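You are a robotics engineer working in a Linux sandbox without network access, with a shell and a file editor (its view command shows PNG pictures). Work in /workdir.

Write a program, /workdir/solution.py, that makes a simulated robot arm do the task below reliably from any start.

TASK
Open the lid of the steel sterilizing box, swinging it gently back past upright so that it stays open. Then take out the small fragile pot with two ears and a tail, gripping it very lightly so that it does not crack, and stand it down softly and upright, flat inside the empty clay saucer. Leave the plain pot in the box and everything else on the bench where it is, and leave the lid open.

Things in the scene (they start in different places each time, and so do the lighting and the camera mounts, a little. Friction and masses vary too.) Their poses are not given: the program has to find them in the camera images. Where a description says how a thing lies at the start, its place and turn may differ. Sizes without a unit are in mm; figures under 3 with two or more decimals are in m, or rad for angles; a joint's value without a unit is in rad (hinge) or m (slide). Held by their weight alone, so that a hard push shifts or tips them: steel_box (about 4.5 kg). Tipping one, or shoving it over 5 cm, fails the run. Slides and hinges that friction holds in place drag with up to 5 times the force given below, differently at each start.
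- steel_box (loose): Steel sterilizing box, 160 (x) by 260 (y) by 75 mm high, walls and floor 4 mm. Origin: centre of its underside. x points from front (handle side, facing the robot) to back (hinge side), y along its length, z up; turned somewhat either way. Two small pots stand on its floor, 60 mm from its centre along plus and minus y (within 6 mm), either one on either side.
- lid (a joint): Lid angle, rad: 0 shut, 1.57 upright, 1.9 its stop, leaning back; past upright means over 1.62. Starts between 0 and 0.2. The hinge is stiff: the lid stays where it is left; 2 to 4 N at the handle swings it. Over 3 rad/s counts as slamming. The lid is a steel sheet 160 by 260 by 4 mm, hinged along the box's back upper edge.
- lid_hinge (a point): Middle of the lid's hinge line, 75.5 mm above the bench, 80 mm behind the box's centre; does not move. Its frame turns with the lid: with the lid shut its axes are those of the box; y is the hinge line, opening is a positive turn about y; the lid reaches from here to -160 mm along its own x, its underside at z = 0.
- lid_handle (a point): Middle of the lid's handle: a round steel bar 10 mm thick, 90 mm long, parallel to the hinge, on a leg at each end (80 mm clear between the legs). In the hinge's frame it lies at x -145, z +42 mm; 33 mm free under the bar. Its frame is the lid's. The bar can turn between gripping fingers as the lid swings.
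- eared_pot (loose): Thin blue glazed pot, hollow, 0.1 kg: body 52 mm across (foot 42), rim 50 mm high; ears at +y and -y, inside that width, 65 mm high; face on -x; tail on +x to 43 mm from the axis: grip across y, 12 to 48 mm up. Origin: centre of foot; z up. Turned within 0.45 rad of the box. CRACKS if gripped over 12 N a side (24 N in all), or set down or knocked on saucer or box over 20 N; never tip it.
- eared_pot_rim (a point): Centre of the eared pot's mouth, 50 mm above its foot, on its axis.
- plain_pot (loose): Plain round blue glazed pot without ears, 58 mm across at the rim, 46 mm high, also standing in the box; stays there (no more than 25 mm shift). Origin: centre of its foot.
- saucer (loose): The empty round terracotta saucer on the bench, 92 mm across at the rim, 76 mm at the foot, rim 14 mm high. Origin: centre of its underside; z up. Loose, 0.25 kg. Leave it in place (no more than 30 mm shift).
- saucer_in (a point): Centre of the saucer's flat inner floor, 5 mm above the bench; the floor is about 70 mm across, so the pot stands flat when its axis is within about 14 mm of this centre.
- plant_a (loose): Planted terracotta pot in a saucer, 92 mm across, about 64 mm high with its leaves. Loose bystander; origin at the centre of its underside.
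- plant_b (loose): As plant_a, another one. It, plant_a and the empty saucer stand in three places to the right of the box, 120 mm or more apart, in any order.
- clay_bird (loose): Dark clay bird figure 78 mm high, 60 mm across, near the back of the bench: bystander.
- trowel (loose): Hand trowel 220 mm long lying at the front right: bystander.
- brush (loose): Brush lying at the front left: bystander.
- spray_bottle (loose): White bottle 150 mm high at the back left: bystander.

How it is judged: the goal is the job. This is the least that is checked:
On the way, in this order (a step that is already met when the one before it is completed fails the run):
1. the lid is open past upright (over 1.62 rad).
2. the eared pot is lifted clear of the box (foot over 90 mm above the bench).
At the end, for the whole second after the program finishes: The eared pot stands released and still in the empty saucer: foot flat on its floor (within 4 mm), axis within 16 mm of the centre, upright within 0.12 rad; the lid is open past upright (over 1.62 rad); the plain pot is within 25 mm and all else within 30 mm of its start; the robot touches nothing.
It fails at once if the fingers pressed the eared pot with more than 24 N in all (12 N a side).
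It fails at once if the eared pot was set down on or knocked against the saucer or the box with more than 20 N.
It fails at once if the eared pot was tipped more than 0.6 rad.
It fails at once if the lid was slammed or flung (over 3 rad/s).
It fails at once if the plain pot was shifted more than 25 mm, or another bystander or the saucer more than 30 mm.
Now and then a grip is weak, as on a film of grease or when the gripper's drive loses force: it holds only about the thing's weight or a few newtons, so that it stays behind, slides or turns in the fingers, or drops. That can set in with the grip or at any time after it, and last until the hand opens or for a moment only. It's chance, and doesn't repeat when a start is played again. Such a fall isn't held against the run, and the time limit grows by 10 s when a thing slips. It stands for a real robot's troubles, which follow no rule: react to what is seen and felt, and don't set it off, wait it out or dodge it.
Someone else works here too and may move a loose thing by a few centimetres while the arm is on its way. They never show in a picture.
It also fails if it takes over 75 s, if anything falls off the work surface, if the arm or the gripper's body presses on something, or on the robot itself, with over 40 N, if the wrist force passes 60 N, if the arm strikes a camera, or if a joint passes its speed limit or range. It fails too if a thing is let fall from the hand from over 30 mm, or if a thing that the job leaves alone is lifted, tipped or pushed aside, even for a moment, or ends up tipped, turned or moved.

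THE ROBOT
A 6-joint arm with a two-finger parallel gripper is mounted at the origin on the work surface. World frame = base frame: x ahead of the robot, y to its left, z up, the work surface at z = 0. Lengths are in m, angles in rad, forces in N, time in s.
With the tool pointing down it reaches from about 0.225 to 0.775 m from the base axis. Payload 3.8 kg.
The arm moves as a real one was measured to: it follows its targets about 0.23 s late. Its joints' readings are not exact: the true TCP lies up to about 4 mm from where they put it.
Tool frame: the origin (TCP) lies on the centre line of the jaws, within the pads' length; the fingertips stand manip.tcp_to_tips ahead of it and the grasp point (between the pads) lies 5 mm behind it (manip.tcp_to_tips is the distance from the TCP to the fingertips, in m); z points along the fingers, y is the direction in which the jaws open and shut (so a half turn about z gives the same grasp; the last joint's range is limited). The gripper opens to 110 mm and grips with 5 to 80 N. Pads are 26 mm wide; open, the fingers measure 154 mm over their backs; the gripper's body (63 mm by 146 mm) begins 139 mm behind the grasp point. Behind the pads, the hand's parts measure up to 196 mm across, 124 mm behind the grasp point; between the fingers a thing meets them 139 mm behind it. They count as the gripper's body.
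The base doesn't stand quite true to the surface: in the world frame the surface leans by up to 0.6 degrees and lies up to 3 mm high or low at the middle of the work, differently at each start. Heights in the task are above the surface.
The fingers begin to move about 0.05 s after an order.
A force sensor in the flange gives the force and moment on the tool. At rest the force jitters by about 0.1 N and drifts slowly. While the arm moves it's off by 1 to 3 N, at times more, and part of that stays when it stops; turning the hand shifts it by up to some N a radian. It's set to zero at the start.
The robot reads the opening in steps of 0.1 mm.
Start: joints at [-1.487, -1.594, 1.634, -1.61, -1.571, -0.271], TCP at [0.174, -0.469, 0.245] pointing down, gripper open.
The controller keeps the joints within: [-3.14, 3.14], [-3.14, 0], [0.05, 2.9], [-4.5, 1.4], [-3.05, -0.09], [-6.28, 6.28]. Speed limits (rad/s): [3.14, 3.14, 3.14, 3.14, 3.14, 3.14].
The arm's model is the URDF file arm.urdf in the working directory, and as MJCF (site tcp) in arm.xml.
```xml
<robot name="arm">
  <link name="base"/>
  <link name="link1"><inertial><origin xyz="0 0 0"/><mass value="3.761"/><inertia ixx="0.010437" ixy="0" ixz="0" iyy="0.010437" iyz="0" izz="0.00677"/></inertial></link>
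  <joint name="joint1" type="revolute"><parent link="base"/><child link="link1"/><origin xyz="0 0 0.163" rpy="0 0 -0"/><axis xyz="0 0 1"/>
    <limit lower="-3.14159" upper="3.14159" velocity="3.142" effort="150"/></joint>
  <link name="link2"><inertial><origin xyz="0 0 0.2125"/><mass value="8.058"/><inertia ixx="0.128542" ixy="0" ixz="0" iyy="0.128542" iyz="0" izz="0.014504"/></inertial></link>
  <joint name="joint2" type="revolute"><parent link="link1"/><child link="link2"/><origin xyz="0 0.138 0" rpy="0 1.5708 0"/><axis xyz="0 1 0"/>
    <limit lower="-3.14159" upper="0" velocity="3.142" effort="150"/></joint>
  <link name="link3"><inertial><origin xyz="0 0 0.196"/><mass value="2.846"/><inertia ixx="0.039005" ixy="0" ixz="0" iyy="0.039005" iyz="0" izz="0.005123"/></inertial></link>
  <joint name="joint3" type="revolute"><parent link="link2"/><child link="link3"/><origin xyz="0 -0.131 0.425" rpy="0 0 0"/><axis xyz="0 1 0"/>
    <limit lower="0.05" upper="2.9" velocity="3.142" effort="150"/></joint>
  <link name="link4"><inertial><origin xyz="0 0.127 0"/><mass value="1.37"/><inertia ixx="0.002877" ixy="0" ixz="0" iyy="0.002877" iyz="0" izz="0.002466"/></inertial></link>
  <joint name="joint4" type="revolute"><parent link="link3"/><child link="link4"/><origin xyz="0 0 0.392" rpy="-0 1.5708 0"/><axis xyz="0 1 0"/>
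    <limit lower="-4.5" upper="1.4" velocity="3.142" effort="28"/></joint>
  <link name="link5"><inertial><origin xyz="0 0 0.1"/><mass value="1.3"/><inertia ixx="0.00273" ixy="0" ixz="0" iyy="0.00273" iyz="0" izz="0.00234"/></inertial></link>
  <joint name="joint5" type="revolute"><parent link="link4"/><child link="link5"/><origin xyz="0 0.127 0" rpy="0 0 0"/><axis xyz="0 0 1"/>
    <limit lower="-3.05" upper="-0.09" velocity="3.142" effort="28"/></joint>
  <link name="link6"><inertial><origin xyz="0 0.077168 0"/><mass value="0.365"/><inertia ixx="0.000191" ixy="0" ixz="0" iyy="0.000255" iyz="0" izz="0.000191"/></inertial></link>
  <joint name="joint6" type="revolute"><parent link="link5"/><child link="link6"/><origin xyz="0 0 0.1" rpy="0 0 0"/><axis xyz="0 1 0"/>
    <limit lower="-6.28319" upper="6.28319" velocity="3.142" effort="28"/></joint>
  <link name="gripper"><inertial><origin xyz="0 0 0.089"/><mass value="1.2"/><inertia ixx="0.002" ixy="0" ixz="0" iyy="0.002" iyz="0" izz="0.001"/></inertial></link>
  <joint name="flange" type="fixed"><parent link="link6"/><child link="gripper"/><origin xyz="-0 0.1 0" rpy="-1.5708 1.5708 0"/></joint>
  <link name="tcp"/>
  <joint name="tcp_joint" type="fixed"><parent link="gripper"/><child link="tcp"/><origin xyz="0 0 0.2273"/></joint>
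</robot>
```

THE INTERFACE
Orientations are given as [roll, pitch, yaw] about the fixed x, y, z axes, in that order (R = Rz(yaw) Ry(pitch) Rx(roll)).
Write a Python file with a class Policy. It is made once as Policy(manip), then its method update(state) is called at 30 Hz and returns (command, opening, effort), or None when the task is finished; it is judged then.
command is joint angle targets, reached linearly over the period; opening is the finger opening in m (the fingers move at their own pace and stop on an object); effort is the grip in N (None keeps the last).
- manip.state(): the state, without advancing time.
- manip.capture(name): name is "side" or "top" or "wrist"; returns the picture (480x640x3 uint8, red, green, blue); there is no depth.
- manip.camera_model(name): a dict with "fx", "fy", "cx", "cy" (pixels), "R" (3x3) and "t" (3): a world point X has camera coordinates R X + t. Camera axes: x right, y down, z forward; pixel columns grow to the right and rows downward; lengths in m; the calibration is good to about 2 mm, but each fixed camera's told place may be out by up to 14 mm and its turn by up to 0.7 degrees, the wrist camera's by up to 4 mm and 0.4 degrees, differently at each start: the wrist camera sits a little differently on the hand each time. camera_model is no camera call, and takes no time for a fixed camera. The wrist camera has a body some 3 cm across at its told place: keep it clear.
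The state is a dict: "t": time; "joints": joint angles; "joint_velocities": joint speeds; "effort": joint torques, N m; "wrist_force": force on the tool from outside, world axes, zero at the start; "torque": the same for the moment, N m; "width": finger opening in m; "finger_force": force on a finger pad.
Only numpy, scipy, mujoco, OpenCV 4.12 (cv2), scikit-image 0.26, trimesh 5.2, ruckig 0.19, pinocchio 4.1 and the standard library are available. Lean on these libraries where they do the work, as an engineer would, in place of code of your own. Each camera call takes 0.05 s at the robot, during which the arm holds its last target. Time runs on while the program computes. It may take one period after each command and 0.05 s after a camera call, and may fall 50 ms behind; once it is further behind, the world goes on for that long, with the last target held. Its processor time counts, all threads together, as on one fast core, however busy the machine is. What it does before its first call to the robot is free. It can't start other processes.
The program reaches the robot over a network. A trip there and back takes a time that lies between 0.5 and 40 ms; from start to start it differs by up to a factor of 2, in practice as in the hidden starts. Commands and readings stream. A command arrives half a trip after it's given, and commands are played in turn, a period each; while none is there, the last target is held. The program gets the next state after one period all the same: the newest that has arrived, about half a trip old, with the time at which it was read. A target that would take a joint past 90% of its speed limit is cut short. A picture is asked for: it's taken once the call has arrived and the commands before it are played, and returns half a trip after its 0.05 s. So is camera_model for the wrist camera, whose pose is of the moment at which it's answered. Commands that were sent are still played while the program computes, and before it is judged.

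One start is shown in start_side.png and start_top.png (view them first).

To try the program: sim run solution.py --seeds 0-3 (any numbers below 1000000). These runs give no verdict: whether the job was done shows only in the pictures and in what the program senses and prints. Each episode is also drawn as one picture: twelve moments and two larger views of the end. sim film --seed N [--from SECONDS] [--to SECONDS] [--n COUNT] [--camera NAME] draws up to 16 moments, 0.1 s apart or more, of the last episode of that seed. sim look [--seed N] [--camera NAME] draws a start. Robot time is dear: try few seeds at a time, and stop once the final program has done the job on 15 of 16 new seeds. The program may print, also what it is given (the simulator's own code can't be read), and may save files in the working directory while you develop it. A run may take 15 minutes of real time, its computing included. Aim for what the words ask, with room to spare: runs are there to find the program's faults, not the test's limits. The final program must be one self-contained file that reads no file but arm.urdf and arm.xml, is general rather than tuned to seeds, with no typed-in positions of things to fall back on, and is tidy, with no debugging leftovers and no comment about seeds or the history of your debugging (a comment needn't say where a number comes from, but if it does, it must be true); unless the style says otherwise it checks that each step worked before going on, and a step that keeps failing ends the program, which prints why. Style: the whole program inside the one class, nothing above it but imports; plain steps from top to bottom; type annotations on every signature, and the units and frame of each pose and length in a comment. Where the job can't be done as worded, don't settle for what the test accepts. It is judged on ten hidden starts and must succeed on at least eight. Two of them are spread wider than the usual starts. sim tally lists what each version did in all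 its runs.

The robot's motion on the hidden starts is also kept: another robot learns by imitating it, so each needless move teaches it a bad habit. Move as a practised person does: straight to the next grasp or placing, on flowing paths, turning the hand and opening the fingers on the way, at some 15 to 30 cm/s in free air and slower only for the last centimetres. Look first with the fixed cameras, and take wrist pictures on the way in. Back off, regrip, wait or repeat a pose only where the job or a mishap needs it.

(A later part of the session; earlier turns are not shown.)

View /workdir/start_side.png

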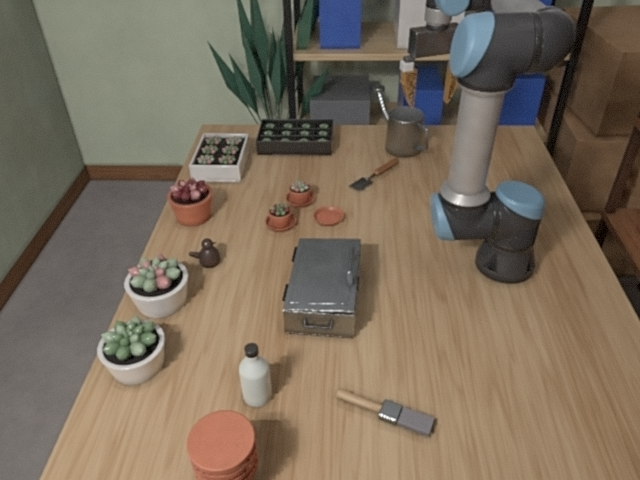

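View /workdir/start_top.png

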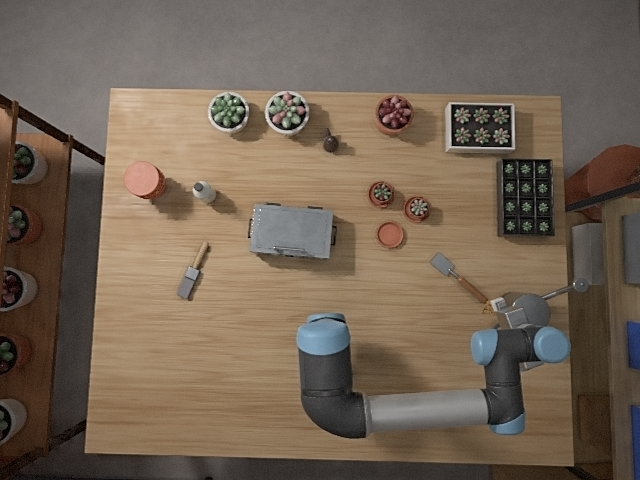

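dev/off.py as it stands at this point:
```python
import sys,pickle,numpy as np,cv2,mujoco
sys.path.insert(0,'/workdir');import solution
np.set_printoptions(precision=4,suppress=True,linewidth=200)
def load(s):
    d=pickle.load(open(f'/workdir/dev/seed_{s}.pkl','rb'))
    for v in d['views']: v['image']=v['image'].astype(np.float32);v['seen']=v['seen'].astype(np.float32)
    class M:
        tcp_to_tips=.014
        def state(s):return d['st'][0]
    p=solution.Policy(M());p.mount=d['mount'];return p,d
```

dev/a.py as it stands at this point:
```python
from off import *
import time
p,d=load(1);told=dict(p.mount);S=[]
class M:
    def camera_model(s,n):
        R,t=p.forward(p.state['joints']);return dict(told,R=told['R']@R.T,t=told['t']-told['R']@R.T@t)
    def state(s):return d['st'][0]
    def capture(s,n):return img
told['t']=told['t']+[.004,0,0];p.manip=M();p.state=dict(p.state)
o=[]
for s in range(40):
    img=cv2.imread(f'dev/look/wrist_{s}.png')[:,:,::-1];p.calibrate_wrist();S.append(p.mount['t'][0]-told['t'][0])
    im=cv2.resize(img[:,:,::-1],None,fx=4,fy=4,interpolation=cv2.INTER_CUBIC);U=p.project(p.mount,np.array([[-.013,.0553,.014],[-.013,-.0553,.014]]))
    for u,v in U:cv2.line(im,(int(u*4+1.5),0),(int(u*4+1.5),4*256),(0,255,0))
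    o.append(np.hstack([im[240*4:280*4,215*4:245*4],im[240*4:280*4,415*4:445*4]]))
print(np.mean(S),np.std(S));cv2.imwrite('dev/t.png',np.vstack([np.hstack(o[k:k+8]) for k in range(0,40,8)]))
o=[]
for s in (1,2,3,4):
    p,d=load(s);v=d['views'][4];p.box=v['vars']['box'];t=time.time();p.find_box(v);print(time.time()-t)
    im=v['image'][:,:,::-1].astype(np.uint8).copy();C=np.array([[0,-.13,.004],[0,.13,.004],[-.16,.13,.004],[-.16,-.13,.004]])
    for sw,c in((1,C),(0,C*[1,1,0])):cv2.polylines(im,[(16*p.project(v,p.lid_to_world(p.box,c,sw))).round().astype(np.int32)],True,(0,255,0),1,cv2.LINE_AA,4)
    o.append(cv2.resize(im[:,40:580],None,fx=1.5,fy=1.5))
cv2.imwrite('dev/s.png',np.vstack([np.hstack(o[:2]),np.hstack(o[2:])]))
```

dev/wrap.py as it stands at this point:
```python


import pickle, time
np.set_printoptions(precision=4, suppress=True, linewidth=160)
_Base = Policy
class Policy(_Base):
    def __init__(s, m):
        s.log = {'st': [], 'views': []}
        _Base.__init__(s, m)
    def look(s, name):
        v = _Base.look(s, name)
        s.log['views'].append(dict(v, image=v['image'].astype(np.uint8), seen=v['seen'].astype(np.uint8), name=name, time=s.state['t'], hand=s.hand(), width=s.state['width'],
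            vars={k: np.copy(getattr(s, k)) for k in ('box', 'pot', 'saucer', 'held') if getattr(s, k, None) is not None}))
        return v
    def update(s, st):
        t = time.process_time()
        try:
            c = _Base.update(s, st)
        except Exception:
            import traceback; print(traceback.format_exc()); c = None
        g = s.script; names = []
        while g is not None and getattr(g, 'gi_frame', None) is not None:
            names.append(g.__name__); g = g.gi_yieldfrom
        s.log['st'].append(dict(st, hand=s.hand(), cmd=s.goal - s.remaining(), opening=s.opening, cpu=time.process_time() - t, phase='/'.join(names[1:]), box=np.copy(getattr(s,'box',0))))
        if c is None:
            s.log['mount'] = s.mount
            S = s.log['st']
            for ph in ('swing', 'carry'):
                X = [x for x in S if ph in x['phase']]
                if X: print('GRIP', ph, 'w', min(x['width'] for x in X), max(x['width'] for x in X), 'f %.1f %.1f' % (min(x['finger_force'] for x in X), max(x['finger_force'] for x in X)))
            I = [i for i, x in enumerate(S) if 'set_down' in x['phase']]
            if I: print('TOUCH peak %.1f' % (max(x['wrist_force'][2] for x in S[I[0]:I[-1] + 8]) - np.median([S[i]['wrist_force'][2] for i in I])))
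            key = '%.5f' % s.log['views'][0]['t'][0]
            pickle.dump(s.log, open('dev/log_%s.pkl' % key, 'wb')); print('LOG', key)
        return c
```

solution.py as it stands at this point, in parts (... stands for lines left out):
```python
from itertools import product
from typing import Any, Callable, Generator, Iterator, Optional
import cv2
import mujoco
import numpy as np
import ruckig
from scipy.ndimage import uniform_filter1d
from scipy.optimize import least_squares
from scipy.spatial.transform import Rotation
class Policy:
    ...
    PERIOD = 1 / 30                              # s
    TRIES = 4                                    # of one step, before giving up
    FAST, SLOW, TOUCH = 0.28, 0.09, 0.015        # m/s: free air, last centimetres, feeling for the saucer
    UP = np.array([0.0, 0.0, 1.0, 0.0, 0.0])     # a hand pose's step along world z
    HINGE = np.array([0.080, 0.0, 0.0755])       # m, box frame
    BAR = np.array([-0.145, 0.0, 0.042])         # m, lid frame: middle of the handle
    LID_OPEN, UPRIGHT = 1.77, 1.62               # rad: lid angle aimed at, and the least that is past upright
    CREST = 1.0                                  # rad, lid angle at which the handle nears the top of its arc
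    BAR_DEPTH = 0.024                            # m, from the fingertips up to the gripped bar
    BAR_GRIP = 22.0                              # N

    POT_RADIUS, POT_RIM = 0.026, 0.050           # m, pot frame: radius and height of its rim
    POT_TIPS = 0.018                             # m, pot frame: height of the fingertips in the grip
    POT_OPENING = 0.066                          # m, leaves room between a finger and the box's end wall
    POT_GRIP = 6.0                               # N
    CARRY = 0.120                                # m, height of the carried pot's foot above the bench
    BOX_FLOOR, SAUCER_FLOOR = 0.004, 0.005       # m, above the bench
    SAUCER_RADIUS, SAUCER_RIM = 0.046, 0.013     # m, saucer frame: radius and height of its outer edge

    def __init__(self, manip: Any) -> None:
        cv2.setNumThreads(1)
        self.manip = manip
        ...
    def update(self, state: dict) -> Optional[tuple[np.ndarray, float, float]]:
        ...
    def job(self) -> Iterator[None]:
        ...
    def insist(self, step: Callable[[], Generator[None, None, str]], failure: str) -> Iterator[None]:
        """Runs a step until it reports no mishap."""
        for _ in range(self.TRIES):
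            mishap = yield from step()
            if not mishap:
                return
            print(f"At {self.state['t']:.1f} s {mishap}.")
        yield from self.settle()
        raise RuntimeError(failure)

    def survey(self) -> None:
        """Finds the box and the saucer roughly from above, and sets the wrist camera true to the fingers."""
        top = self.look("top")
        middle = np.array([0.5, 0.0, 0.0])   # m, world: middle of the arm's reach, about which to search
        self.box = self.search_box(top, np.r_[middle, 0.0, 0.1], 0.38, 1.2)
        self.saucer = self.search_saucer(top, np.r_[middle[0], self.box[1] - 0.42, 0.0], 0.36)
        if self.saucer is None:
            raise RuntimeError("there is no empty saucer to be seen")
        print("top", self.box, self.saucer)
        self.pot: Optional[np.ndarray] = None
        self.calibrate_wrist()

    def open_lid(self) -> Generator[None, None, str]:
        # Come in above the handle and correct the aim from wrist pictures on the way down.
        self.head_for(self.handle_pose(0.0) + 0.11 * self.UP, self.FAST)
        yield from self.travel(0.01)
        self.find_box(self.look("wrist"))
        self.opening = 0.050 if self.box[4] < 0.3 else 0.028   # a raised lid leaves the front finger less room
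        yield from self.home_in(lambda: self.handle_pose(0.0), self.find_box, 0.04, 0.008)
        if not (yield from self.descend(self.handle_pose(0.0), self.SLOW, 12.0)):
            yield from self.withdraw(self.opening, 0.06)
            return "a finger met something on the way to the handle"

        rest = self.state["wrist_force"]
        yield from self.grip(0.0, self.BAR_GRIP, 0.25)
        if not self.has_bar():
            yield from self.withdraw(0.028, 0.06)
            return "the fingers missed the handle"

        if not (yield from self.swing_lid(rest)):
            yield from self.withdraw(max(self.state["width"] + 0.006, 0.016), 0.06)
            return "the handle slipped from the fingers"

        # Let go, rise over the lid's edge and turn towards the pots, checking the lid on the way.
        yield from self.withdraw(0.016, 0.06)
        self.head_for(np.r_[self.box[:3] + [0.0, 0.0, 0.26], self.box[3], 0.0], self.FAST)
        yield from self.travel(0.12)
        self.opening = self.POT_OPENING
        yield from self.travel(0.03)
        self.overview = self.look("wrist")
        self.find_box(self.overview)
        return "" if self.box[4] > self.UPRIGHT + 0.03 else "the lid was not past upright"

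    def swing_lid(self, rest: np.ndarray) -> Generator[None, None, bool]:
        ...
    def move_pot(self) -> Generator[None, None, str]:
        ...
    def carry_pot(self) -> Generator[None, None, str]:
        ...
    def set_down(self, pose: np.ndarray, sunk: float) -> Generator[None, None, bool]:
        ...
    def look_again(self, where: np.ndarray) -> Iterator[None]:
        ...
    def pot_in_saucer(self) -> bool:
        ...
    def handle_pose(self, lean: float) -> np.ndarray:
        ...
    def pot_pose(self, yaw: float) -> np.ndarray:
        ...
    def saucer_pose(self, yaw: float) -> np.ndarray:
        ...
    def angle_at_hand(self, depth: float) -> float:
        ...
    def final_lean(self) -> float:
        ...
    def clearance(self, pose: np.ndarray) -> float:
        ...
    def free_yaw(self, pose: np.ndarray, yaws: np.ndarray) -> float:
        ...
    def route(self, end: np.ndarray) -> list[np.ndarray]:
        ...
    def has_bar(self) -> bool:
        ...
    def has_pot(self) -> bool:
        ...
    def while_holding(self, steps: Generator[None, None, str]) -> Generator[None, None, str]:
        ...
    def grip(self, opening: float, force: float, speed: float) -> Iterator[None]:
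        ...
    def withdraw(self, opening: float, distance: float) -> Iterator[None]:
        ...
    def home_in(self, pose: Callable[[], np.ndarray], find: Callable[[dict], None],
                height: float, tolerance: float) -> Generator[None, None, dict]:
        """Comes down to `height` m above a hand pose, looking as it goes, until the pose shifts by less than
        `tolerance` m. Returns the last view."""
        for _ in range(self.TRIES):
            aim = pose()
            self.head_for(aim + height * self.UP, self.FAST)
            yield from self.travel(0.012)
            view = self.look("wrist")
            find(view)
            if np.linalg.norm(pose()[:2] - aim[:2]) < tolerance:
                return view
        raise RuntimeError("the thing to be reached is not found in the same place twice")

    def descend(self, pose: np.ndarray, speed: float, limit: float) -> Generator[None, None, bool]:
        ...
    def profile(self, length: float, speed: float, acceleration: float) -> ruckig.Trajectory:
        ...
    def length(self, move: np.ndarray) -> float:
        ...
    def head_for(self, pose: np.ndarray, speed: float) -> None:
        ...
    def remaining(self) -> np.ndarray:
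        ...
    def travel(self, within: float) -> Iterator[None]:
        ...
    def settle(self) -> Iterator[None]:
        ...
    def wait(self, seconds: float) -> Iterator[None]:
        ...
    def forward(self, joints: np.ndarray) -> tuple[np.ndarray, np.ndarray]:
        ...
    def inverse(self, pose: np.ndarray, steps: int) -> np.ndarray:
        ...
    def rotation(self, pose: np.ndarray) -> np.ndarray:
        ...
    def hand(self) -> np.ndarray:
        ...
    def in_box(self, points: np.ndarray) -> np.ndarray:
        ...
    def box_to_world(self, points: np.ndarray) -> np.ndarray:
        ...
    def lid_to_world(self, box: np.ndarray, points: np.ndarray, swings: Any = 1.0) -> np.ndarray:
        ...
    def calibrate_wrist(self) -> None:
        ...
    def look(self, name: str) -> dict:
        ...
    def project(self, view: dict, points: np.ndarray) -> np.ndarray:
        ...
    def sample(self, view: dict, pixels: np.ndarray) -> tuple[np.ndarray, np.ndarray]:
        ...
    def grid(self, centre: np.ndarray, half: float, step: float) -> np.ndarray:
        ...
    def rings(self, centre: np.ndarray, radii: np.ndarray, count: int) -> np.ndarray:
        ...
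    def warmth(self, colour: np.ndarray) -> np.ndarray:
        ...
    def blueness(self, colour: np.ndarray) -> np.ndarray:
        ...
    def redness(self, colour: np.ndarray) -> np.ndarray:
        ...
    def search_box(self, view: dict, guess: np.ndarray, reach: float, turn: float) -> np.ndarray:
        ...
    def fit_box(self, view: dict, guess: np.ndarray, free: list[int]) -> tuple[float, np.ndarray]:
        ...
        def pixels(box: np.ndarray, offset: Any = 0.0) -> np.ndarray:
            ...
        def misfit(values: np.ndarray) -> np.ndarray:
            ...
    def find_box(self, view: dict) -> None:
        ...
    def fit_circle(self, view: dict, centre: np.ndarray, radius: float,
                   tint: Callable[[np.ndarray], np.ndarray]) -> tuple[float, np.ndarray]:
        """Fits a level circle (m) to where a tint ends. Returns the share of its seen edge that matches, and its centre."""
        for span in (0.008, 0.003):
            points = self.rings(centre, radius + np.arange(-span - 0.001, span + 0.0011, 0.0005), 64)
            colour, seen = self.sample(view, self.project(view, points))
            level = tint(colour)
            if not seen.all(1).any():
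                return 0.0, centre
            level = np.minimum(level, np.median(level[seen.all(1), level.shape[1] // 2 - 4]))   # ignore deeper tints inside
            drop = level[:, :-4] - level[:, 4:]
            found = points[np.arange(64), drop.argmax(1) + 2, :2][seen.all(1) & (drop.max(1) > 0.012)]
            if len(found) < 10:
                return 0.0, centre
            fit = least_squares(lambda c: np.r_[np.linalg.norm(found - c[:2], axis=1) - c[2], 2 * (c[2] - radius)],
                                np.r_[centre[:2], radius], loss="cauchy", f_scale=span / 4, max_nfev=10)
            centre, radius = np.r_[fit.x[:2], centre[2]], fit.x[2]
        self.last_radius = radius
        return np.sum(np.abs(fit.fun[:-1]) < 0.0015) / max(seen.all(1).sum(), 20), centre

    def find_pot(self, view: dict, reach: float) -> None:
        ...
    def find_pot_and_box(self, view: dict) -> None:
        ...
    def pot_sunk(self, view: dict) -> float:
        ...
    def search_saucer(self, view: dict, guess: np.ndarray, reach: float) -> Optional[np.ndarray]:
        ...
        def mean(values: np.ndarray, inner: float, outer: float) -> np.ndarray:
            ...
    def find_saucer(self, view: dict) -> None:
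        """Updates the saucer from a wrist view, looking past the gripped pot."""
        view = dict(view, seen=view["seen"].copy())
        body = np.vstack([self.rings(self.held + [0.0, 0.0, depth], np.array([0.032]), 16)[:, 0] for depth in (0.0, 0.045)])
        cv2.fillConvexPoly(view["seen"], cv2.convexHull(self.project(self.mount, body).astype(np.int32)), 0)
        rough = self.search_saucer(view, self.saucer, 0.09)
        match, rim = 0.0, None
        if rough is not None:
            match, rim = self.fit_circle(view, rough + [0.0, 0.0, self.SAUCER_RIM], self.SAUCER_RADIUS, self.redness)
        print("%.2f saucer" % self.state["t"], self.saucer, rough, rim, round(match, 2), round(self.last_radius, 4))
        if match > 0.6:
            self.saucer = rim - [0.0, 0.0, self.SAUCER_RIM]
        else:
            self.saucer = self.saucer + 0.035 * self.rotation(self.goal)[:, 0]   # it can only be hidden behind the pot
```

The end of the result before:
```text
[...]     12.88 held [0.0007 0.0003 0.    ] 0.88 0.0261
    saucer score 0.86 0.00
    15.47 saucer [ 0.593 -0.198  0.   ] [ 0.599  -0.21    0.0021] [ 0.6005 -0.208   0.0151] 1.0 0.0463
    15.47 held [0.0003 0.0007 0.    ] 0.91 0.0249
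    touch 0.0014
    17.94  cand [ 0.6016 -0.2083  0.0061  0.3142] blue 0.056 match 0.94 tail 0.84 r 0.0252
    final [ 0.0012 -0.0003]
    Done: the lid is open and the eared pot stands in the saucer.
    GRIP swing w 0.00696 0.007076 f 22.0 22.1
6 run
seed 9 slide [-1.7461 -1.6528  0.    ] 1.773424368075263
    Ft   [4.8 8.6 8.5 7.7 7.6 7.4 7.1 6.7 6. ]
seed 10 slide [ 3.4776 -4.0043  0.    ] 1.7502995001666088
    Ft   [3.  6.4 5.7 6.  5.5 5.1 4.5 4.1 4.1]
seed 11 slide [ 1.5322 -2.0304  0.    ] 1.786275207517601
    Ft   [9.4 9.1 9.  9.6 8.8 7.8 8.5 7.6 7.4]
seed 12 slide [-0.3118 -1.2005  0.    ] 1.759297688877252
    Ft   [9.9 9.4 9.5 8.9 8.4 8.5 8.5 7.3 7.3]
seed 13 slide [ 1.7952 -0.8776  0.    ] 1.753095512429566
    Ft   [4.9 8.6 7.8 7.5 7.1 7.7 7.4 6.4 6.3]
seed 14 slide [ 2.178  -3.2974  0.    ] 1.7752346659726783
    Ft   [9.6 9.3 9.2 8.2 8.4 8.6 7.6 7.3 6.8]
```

```bash
cd /workdir; cat > dev/a.py <<'E'
from off import *
o=[]
for s,ks in ((9,[7]),(10,[7,8,9,10]),(11,[7,8,9,10]),(12,[7]),(13,[7]),(14,[7])):
    p,d=load(s)
    for k in ks:
        v=d['views'][k];h=v['vars']['held'];seen=v['seen'].copy()
        body=np.vstack([p.rings(h+[0,0,z],np.array([.032]),16)[:,0] for z in(0,.045)]);cv2.fillConvexPoly(seen,cv2.convexHull(p.project(p.mount,body).astype(np.int32)),0)
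        i=v['image'][:,:,::-1].astype(np.uint8).copy();i[cv2.Canny((seen*255).astype(np.uint8),50,100)>0]=(0,255,0);i=cv2.resize(i[130:370,180:480],None,fx=1.6,fy=1.6);cv2.putText(i,f"{s}/{k} z={v['hand'][2]:.3f}",(5,20),0,.7,(0,0,255),2);o.append(i)
cv2.imwrite('dev/s.png',np.vstack([np.hstack(o[k:k+4]) for k in(0,4,8)]))
E
python dev/a.py
```

View /workdir/dev/s.png

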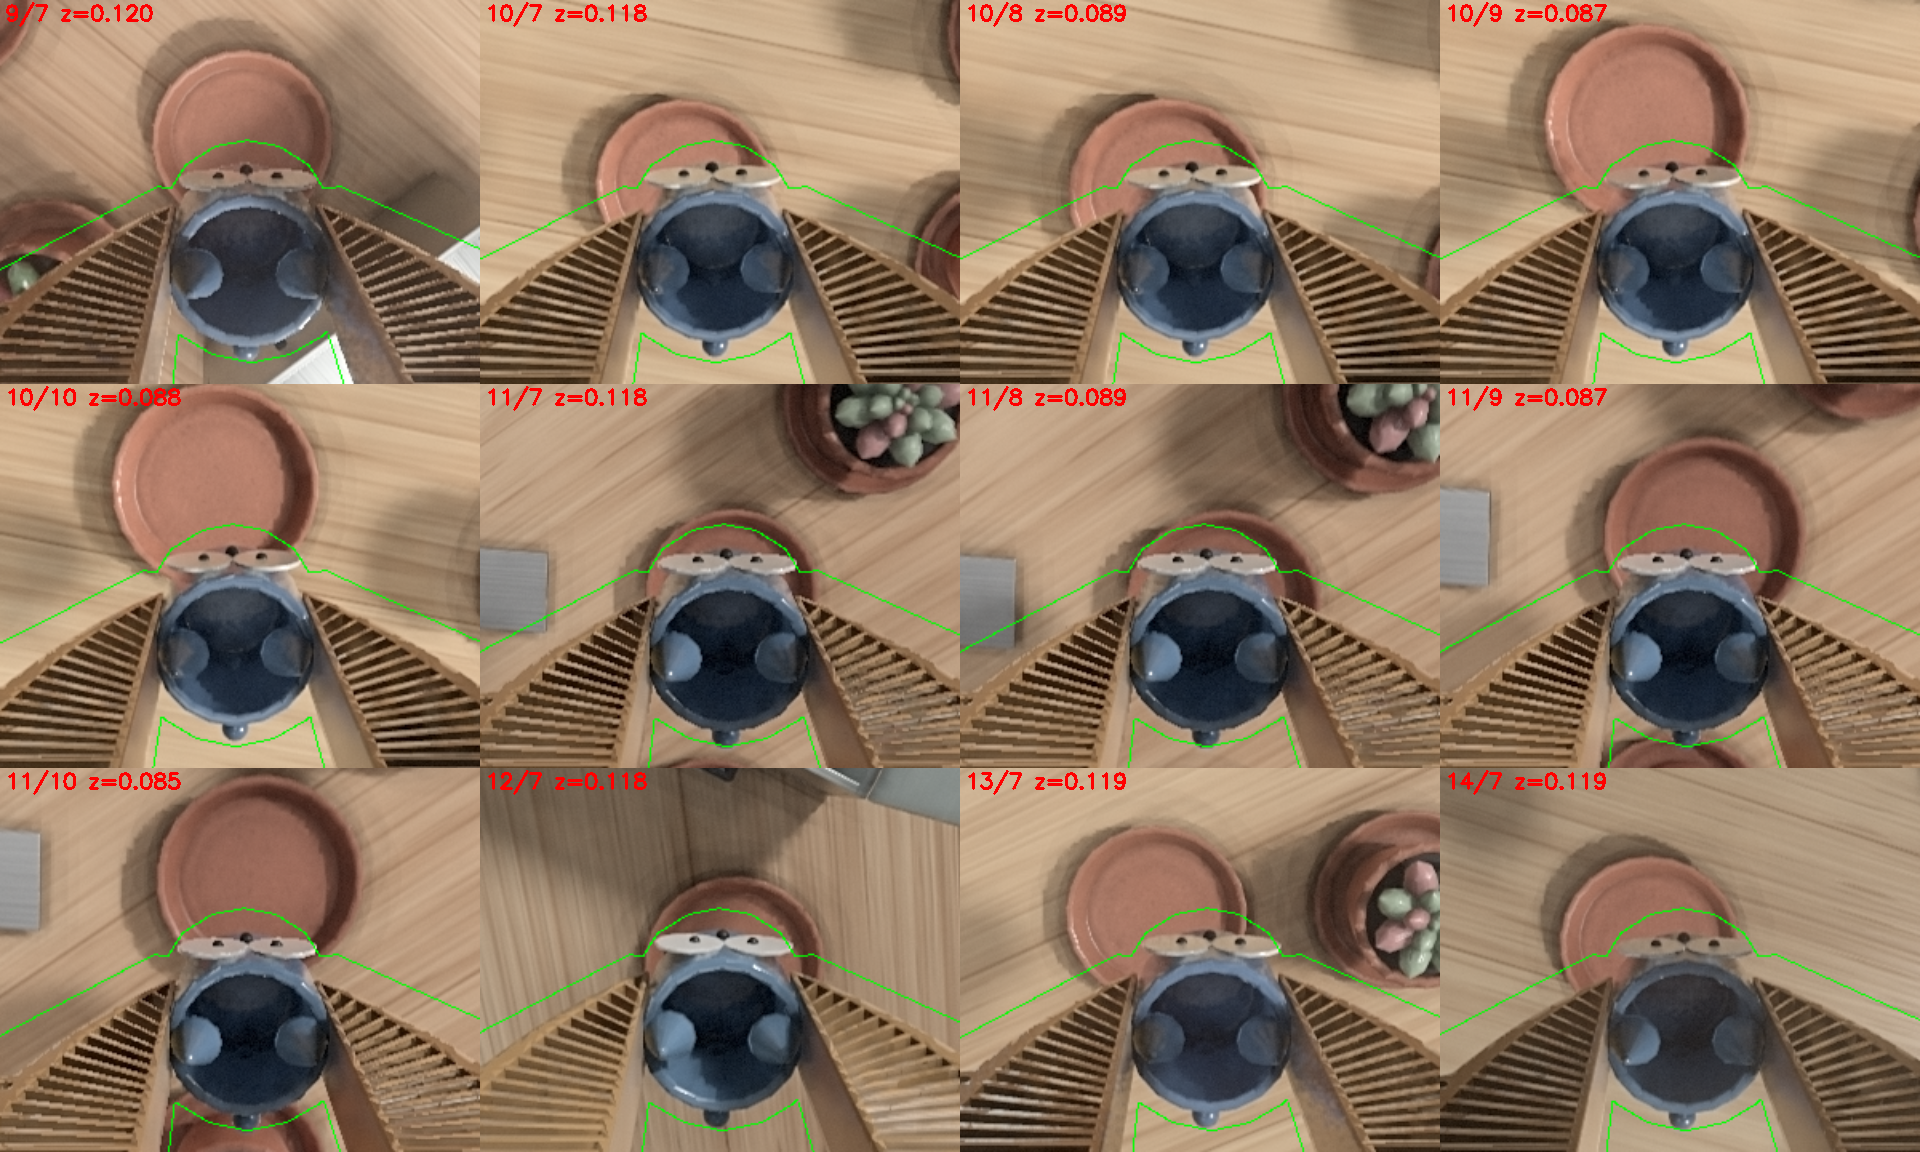

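```bash
cd /workdir; python - <<'E'
s=open('solution.py').read()
def rep(a,b):
    global s
    assert a in s,a
    s=s.replace(a,b)
rep('''            level = tint(colour)
            if not seen.all(1).any():
                return 0.0, centre
            level = np.minimum(level, np.median(level[seen.all(1), level.shape[1] // 2 - 4]))   # ignore deeper tints inside
            drop = level[:, :-4] - level[:, 4:]
            found = points[np.arange(64), drop.argmax(1) + 2, :2][seen.all(1) & (drop.max(1) > 0.012)]
''','''            level, seen = tint(colour), seen.all(1)
            if seen.sum() < 10:
                return 0.0, centre
            outside, inside = np.percentile(level[seen], [10, 90])
            level = np.minimum(level, outside + 0.65 * (inside - outside))   # deeper tints further in are no edge
            drop = level[:, :-4] - level[:, 4:]
            found = points[np.arange(64), drop.argmax(1) + 2, :2][seen & (drop.max(1) > 0.008)]
''')
rep("/ max(seen.all(1).sum(), 20), centre","/ max(seen.sum(), 20), centre")
rep('''        body = np.vstack([self.rings(self.held + [0.0, 0.0, depth], np.array([0.032]), 16)[:, 0] for depth in (0.0, 0.045)])
''','''        face = [(-0.031, -0.025, 0.02), (-0.031, 0.025, 0.02)]   # m, tool axes, from the rim's centre
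        body = self.held + np.vstack([self.rings(np.zeros(3), np.array([0.029]), 16)[:, 0], face])
''')
rep('''        for _ in range(self.TRIES):
            aim = pose()
            self.head_for(aim + height * self.UP, self.FAST)
            yield from self.travel(0.012)
''','''        for attempt in range(self.TRIES):
            aim = pose()
            self.head_for(aim + height * self.UP, self.FAST)
            yield from self.settle() if attempt else self.travel(0.012)
''')
rep('''        self.find_box(self.look("wrist"))
        self.opening = 0.050''','''        self.find_box(self.look("wrist"))
        if self.box_from_top is not None:   # the top camera is out by about as much at the saucer as at the box
            self.saucer[:2] += self.box[:2] - self.box_from_top[:2]
            self.box_from_top = None
        self.opening = 0.050''')
rep('''        print("top", self.box''','''        self.box_from_top: Optional[np.ndarray] = self.box.copy()
        print("top", self.box''')
rep("CARRY = 0.120","CARRY = 0.115")
open('solution.py','w').write(s)
s=open('dev/wrap.py').read()
s=s.replace("g = g.gi_yieldfrom","g = g.gi_yieldfrom or (g.gi_frame.f_locals.get('steps') if g.__name__ == 'while_holding' else None)")
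open('dev/wrap.py','w').write(s)
E
cat > dev/a.py <<'E'
from off import *
for s in (1,2,3,4,9,10,11,12,13,14):
    p,d=load(s);print('--',s);p.last_radius=0
    for k,v in enumerate(d['views']):
        if k<4:continue
        for n,x in v['vars'].items():setattr(p,n,x.copy())
        p.goal=v['hand']
        if 'pot' not in v['vars']:p.pot=None
        if 'held' in v['vars']:
            if k>6:p.find_saucer(v)
            if k<8:p.pot_sunk(v)
        else:p.find_pot(v,.11 if k==4 else .06)
E
python dev/a.py | awk '/saucer score/{printf "%s", $0; next}1'
```

```text
-- 1
0.00  cand [0.4039 0.3189 0.0058 5.6549] blue 0.067 match 0.88 tail 0.06 r 0.0290
0.00  cand [0.4823 0.2242 0.0058 0.6283] blue 0.065 match 0.95 tail 0.69 r 0.0265
0.00  cand [0.4819 0.2227 0.006  0.576 ] blue 0.078 match 0.96 tail 0.72 r 0.0262
0.00 held [-0.0013 -0.0001  0.    ] 0.91 0.0256
saucer score 0.89 0.010.00 saucer [ 0.644 -0.235  0.   ] [ 0.665  -0.259   0.0038] [ 0.666  -0.2579  0.0168] 1.0 0.0456
0.00 held [-0.0012  0.0006  0.    ] 0.94 0.0249
saucer score 0.83 0.000.00 saucer [ 0.6659 -0.2579  0.0038] [ 0.6659 -0.2579  0.0038] [ 0.6651 -0.2587  0.0168] 1.0 0.0461
0.00  cand [ 0.6654 -0.2592  0.0078  0.576 ] blue 0.065 match 0.91 tail 0.74 r 0.0249
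-- 2
0.00  cand [0.5866 0.151  0.0037 5.6025] blue 0.128 match 0.92 tail 0.46 r 0.0267
0.00  cand [0.6258 0.2651 0.0037 1.0996] blue 0.120 match 0.98 tail 0.05 r 0.0301
0.00  cand [0.5869 0.1463 0.0065 5.6025] blue 0.113 match 0.94 tail 0.62 r 0.0261
0.00 held [-0.0006  0.0009  0.    ] 0.87 0.0266
saucer score 0.87 0.080.00 saucer [ 0.548 -0.392  0.   ] [ 0.542  -0.398  -0.0002] [ 0.5438 -0.3977  0.0128] 1.0 0.0464
0.00 held [-0.0009  0.001   0.    ] 0.94 0.0256
saucer score 0.89 0.030.00 saucer [ 0.5442 -0.3974 -0.0002] [ 0.5442 -0.3974 -0.0002] [ 0.5433 -0.3951  0.0128] 1.0 0.046
0.00  cand [ 0.5418 -0.3948  0.0038  5.6025] blue 0.124 match 0.92 tail 0.54 r 0.0250
-- 3
0.00  cand [0.4641 0.0455 0.0061 5.7596] blue 0.122 match 0.94 tail 0.54 r 0.0259
0.00  cand [0.4848 0.1662 0.0061 1.1519] blue 0.119 match 0.92 tail 0.02 r 0.0246
0.00  cand [0.462  0.0448 0.0047 5.7596] blue 0.111 match 0.94 tail 0.66 r 0.0261
0.00 held [-0.0007  0.0024  0.    ] 0.87 0.0271
saucer score 0.17 0.010.00 saucer [ 0.527 -0.335  0.   ] None None 0.0 0.0271
0.00 held [-0.0014  0.0028  0.    ] 0.81 0.0262
-- 4
0.00  cand [0.4955 0.1506 0.0054 5.4454] blue 0.091 match 0.92 tail 0.61 r 0.0261
0.00  cand [0.5525 0.2532 0.0054 0.8378] blue 0.090 match 0.94 tail 0.03 r 0.0298
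0.00  cand [0.4937 0.1518 0.0051 5.4454] blue 0.077 match 0.96 tail 0.77 r 0.0261
0.00 held [-0.0009  0.0006  0.    ] 0.87 0.0269
saucer score 0.53 0.090.00 saucer [ 0.539 -0.168  0.   ] [ 0.557  -0.189  -0.0008] [ 0.5554 -0.1757  0.0122] 0.85 0.046
0.00 held [-0.0013  0.0004  0.    ] 0.81 0.0261
saucer score 0.84 0.170.00 saucer [ 0.557  -0.189  -0.0008] [ 0.551  -0.174  -0.0008] [ 0.5532 -0.1732  0.0122] 0.93 0.0467
saucer score 0.85 0.150.00 saucer [ 0.5535 -0.1738 -0.0008] [ 0.5535 -0.1738 -0.0008] [ 0.5526 -0.1735  0.0122] 1.0 0.0467
0.00  cand [ 0.5522 -0.1739  0.0032  5.4454] blue 0.083 match 0.88 tail 0.66 r 0.0253
-- 9
0.00  cand [0.5529 0.0058 0.0045 4.5553] blue 0.072 match 1.00 tail 0.01 r 0.0289
0.00  cand [0.5812 0.1281 0.0045 0.2094] blue 0.064 match 0.73 tail 0.83 r 0.0273
0.00  cand [0.5815 0.1289 0.0045 0.2094] blue 0.078 match 0.93 tail 0.79 r 0.0270
0.00 held [0.0012 0.0007 0.    ] 0.91 0.0265
saucer score 0.83 0.140.00 saucer [ 0.53  -0.134  0.   ] [ 0.518  -0.14    0.0005] [ 0.519  -0.1404  0.0135] 0.97 0.0472
0.00 held [0.0005 0.0014 0.    ] 0.91 0.0254
0.00  cand [ 0.5204 -0.1406  0.0045  0.733 ] blue 0.076 match 0.89 tail 0.92 r 0.0256
-- 10
0.00  cand [0.6291 0.1582 0.0064 4.4506] blue 0.105 match 0.92 tail 0.06 r 0.0245
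0.00  cand [0.6201 0.0477 0.0064 0.2094] blue 0.099 match 0.91 tail 0.54 r 0.0262
0.00  cand [0.6185 0.0474 0.0064 0.2094] blue 0.107 match 0.95 tail 0.58 r 0.0260
0.00 held [-0.0009  0.0006  0.    ] 0.87 0.0261
saucer score 0.82 0.010.00 saucer [ 0.587 -0.337  0.   ] [ 0.596  -0.349   0.0024] [ 0.5979 -0.3464  0.0154] 0.97 0.0459
0.00 held [-0.0015  0.0005  0.    ] 0.88 0.0249
saucer score 0.74 0.000.00 saucer [ 0.6212 -0.3297 -0.    ] [ 0.5942 -0.3507  0.0024] [ 0.5979 -0.3463  0.0154] 1.0 0.0456
saucer score 0.88 0.000.00 saucer [ 0.6555 -0.3224 -0.    ] [ 0.5985 -0.3464  0.0024] [ 0.5985 -0.3464  0.0154] 1.0 0.0454
saucer score 0.88 0.000.00 saucer [ 0.5986 -0.3464  0.0024] [ 0.5986 -0.3464  0.0024] [ 0.5985 -0.3467  0.0154] 1.0 0.0454
0.00  cand [ 0.598  -0.3477  0.0064  0.2094] blue 0.118 match 0.92 tail 0.51 r 0.0248
-- 11
0.00  cand [0.6123 0.0808 0.0001 4.4506] blue 0.124 match 0.94 tail 0.01 r 0.0279
0.00  cand [0.6358 0.2028 0.0001 5.6549] blue 0.119 match 0.83 tail 0.54 r 0.0269
0.00  cand [0.6359 0.1992 0.0001 5.7072] blue 0.124 match 0.94 tail 0.61 r 0.0268
0.00 held [-0.0003 -0.0002  0.    ] 0.88 0.0267
saucer score 0.38 0.000.00 saucer [ 0.47  -0.282  0.   ] [ 0.491  -0.285  -0.0039] [ 0.4936 -0.2851  0.0091] 0.8 0.0457
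0.00 held [-0.0007  0.0003  0.    ] 0.91 0.0256
saucer score 0.37 0.000.00 saucer [ 0.4994 -0.3011  0.    ] [ 0.4934 -0.2831 -0.0039] [ 0.4949 -0.2854  0.0091] 0.95 0.0458
saucer score 0.89 0.040.00 saucer [ 0.5287 -0.3201  0.    ] [ 0.4957 -0.2871 -0.0039] [ 0.4951 -0.2858  0.0091] 1.0 0.0461
saucer score 0.87 0.070.00 saucer [ 0.4951 -0.2859 -0.0039] [ 0.4921 -0.2859 -0.0039] [ 0.4936 -0.2849  0.0091] 1.0 0.0463
0.00  cand [ 0.4945 -0.2849  0.0001  5.7072] blue 0.138 match 0.94 tail 0.68 r 0.0257
-- 12
0.00  cand [0.5772 0.0925 0.0092 5.3407] blue 0.132 match 0.94 tail 0.49 r 0.0264
0.00  cand [0.6337 0.1892 0.0092 1.0472] blue 0.120 match 0.77 tail 0.02 r 0.0278
0.00  cand [0.5782 0.0926 0.0092 5.3407] blue 0.115 match 0.95 tail 0.68 r 0.0265
0.00 held [-0.0008  0.0007  0.    ] 0.84 0.0265
saucer score 0.52 0.000.00 saucer [ 0.539 -0.076  0.   ] [ 0.545  -0.085   0.0052] [ 0.5458 -0.0872  0.0182] 0.8 0.046
0.00 held [-0.0022  0.001   0.    ] 0.94 0.0261
0.00  cand [ 0.5449 -0.087   0.0092  4.5553] blue 0.131 match 0.95 tail 0.55 r 0.0255
-- 13
0.00  cand [0.4862 0.2558 0.0064 4.5553] blue 0.096 match 0.89 tail 0.03 r 0.0291
0.00  cand [0.4972 0.1364 0.0064 5.8643] blue 0.092 match 0.92 tail 0.64 r 0.0267
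0.00  cand [0.4968 0.1368 0.0064 5.8643] blue 0.095 match 0.96 tail 0.74 r 0.0268
0.00 held [0.     0.0012 0.    ] 0.91 0.0266
saucer score 0.87 0.020.00 saucer [ 0.575 -0.281  0.   ] [ 0.554  -0.293   0.0024] [ 0.5561 -0.2934  0.0154] 1.0 0.0469
0.00 held [-0.0009  0.0003  0.    ] 0.84 0.0256
0.00  cand [ 0.5552 -0.2933  0.0064  5.8643] blue 0.100 match 0.95 tail 0.65 r 0.0255
-- 14
0.00  cand [0.6209 0.1425 0.0061 0.2618] blue 0.075 match 0.98 tail 0.02 r 0.0294
0.00  cand [0.6088 0.2618 0.0061 0.3142] blue 0.060 match 0.86 tail 0.94 r 0.0267
0.00  cand [0.6085 0.2619 0.0061 0.3142] blue 0.071 match 0.87 tail 0.93 r 0.0265
0.00 held [0.0009 0.0007 0.    ] 0.94 0.0264
saucer score 0.85 0.000.00 saucer [ 0.593 -0.198  0.   ] [ 0.599  -0.21    0.0021] [ 0.6004 -0.2081  0.0151] 1.0 0.0466
0.00 held [0.0002 0.0008 0.    ] 0.91 0.0251
0.00  cand [ 0.6016 -0.2083  0.0061  0.3142] blue 0.056 match 0.92 tail 0.84 r 0.0253
```

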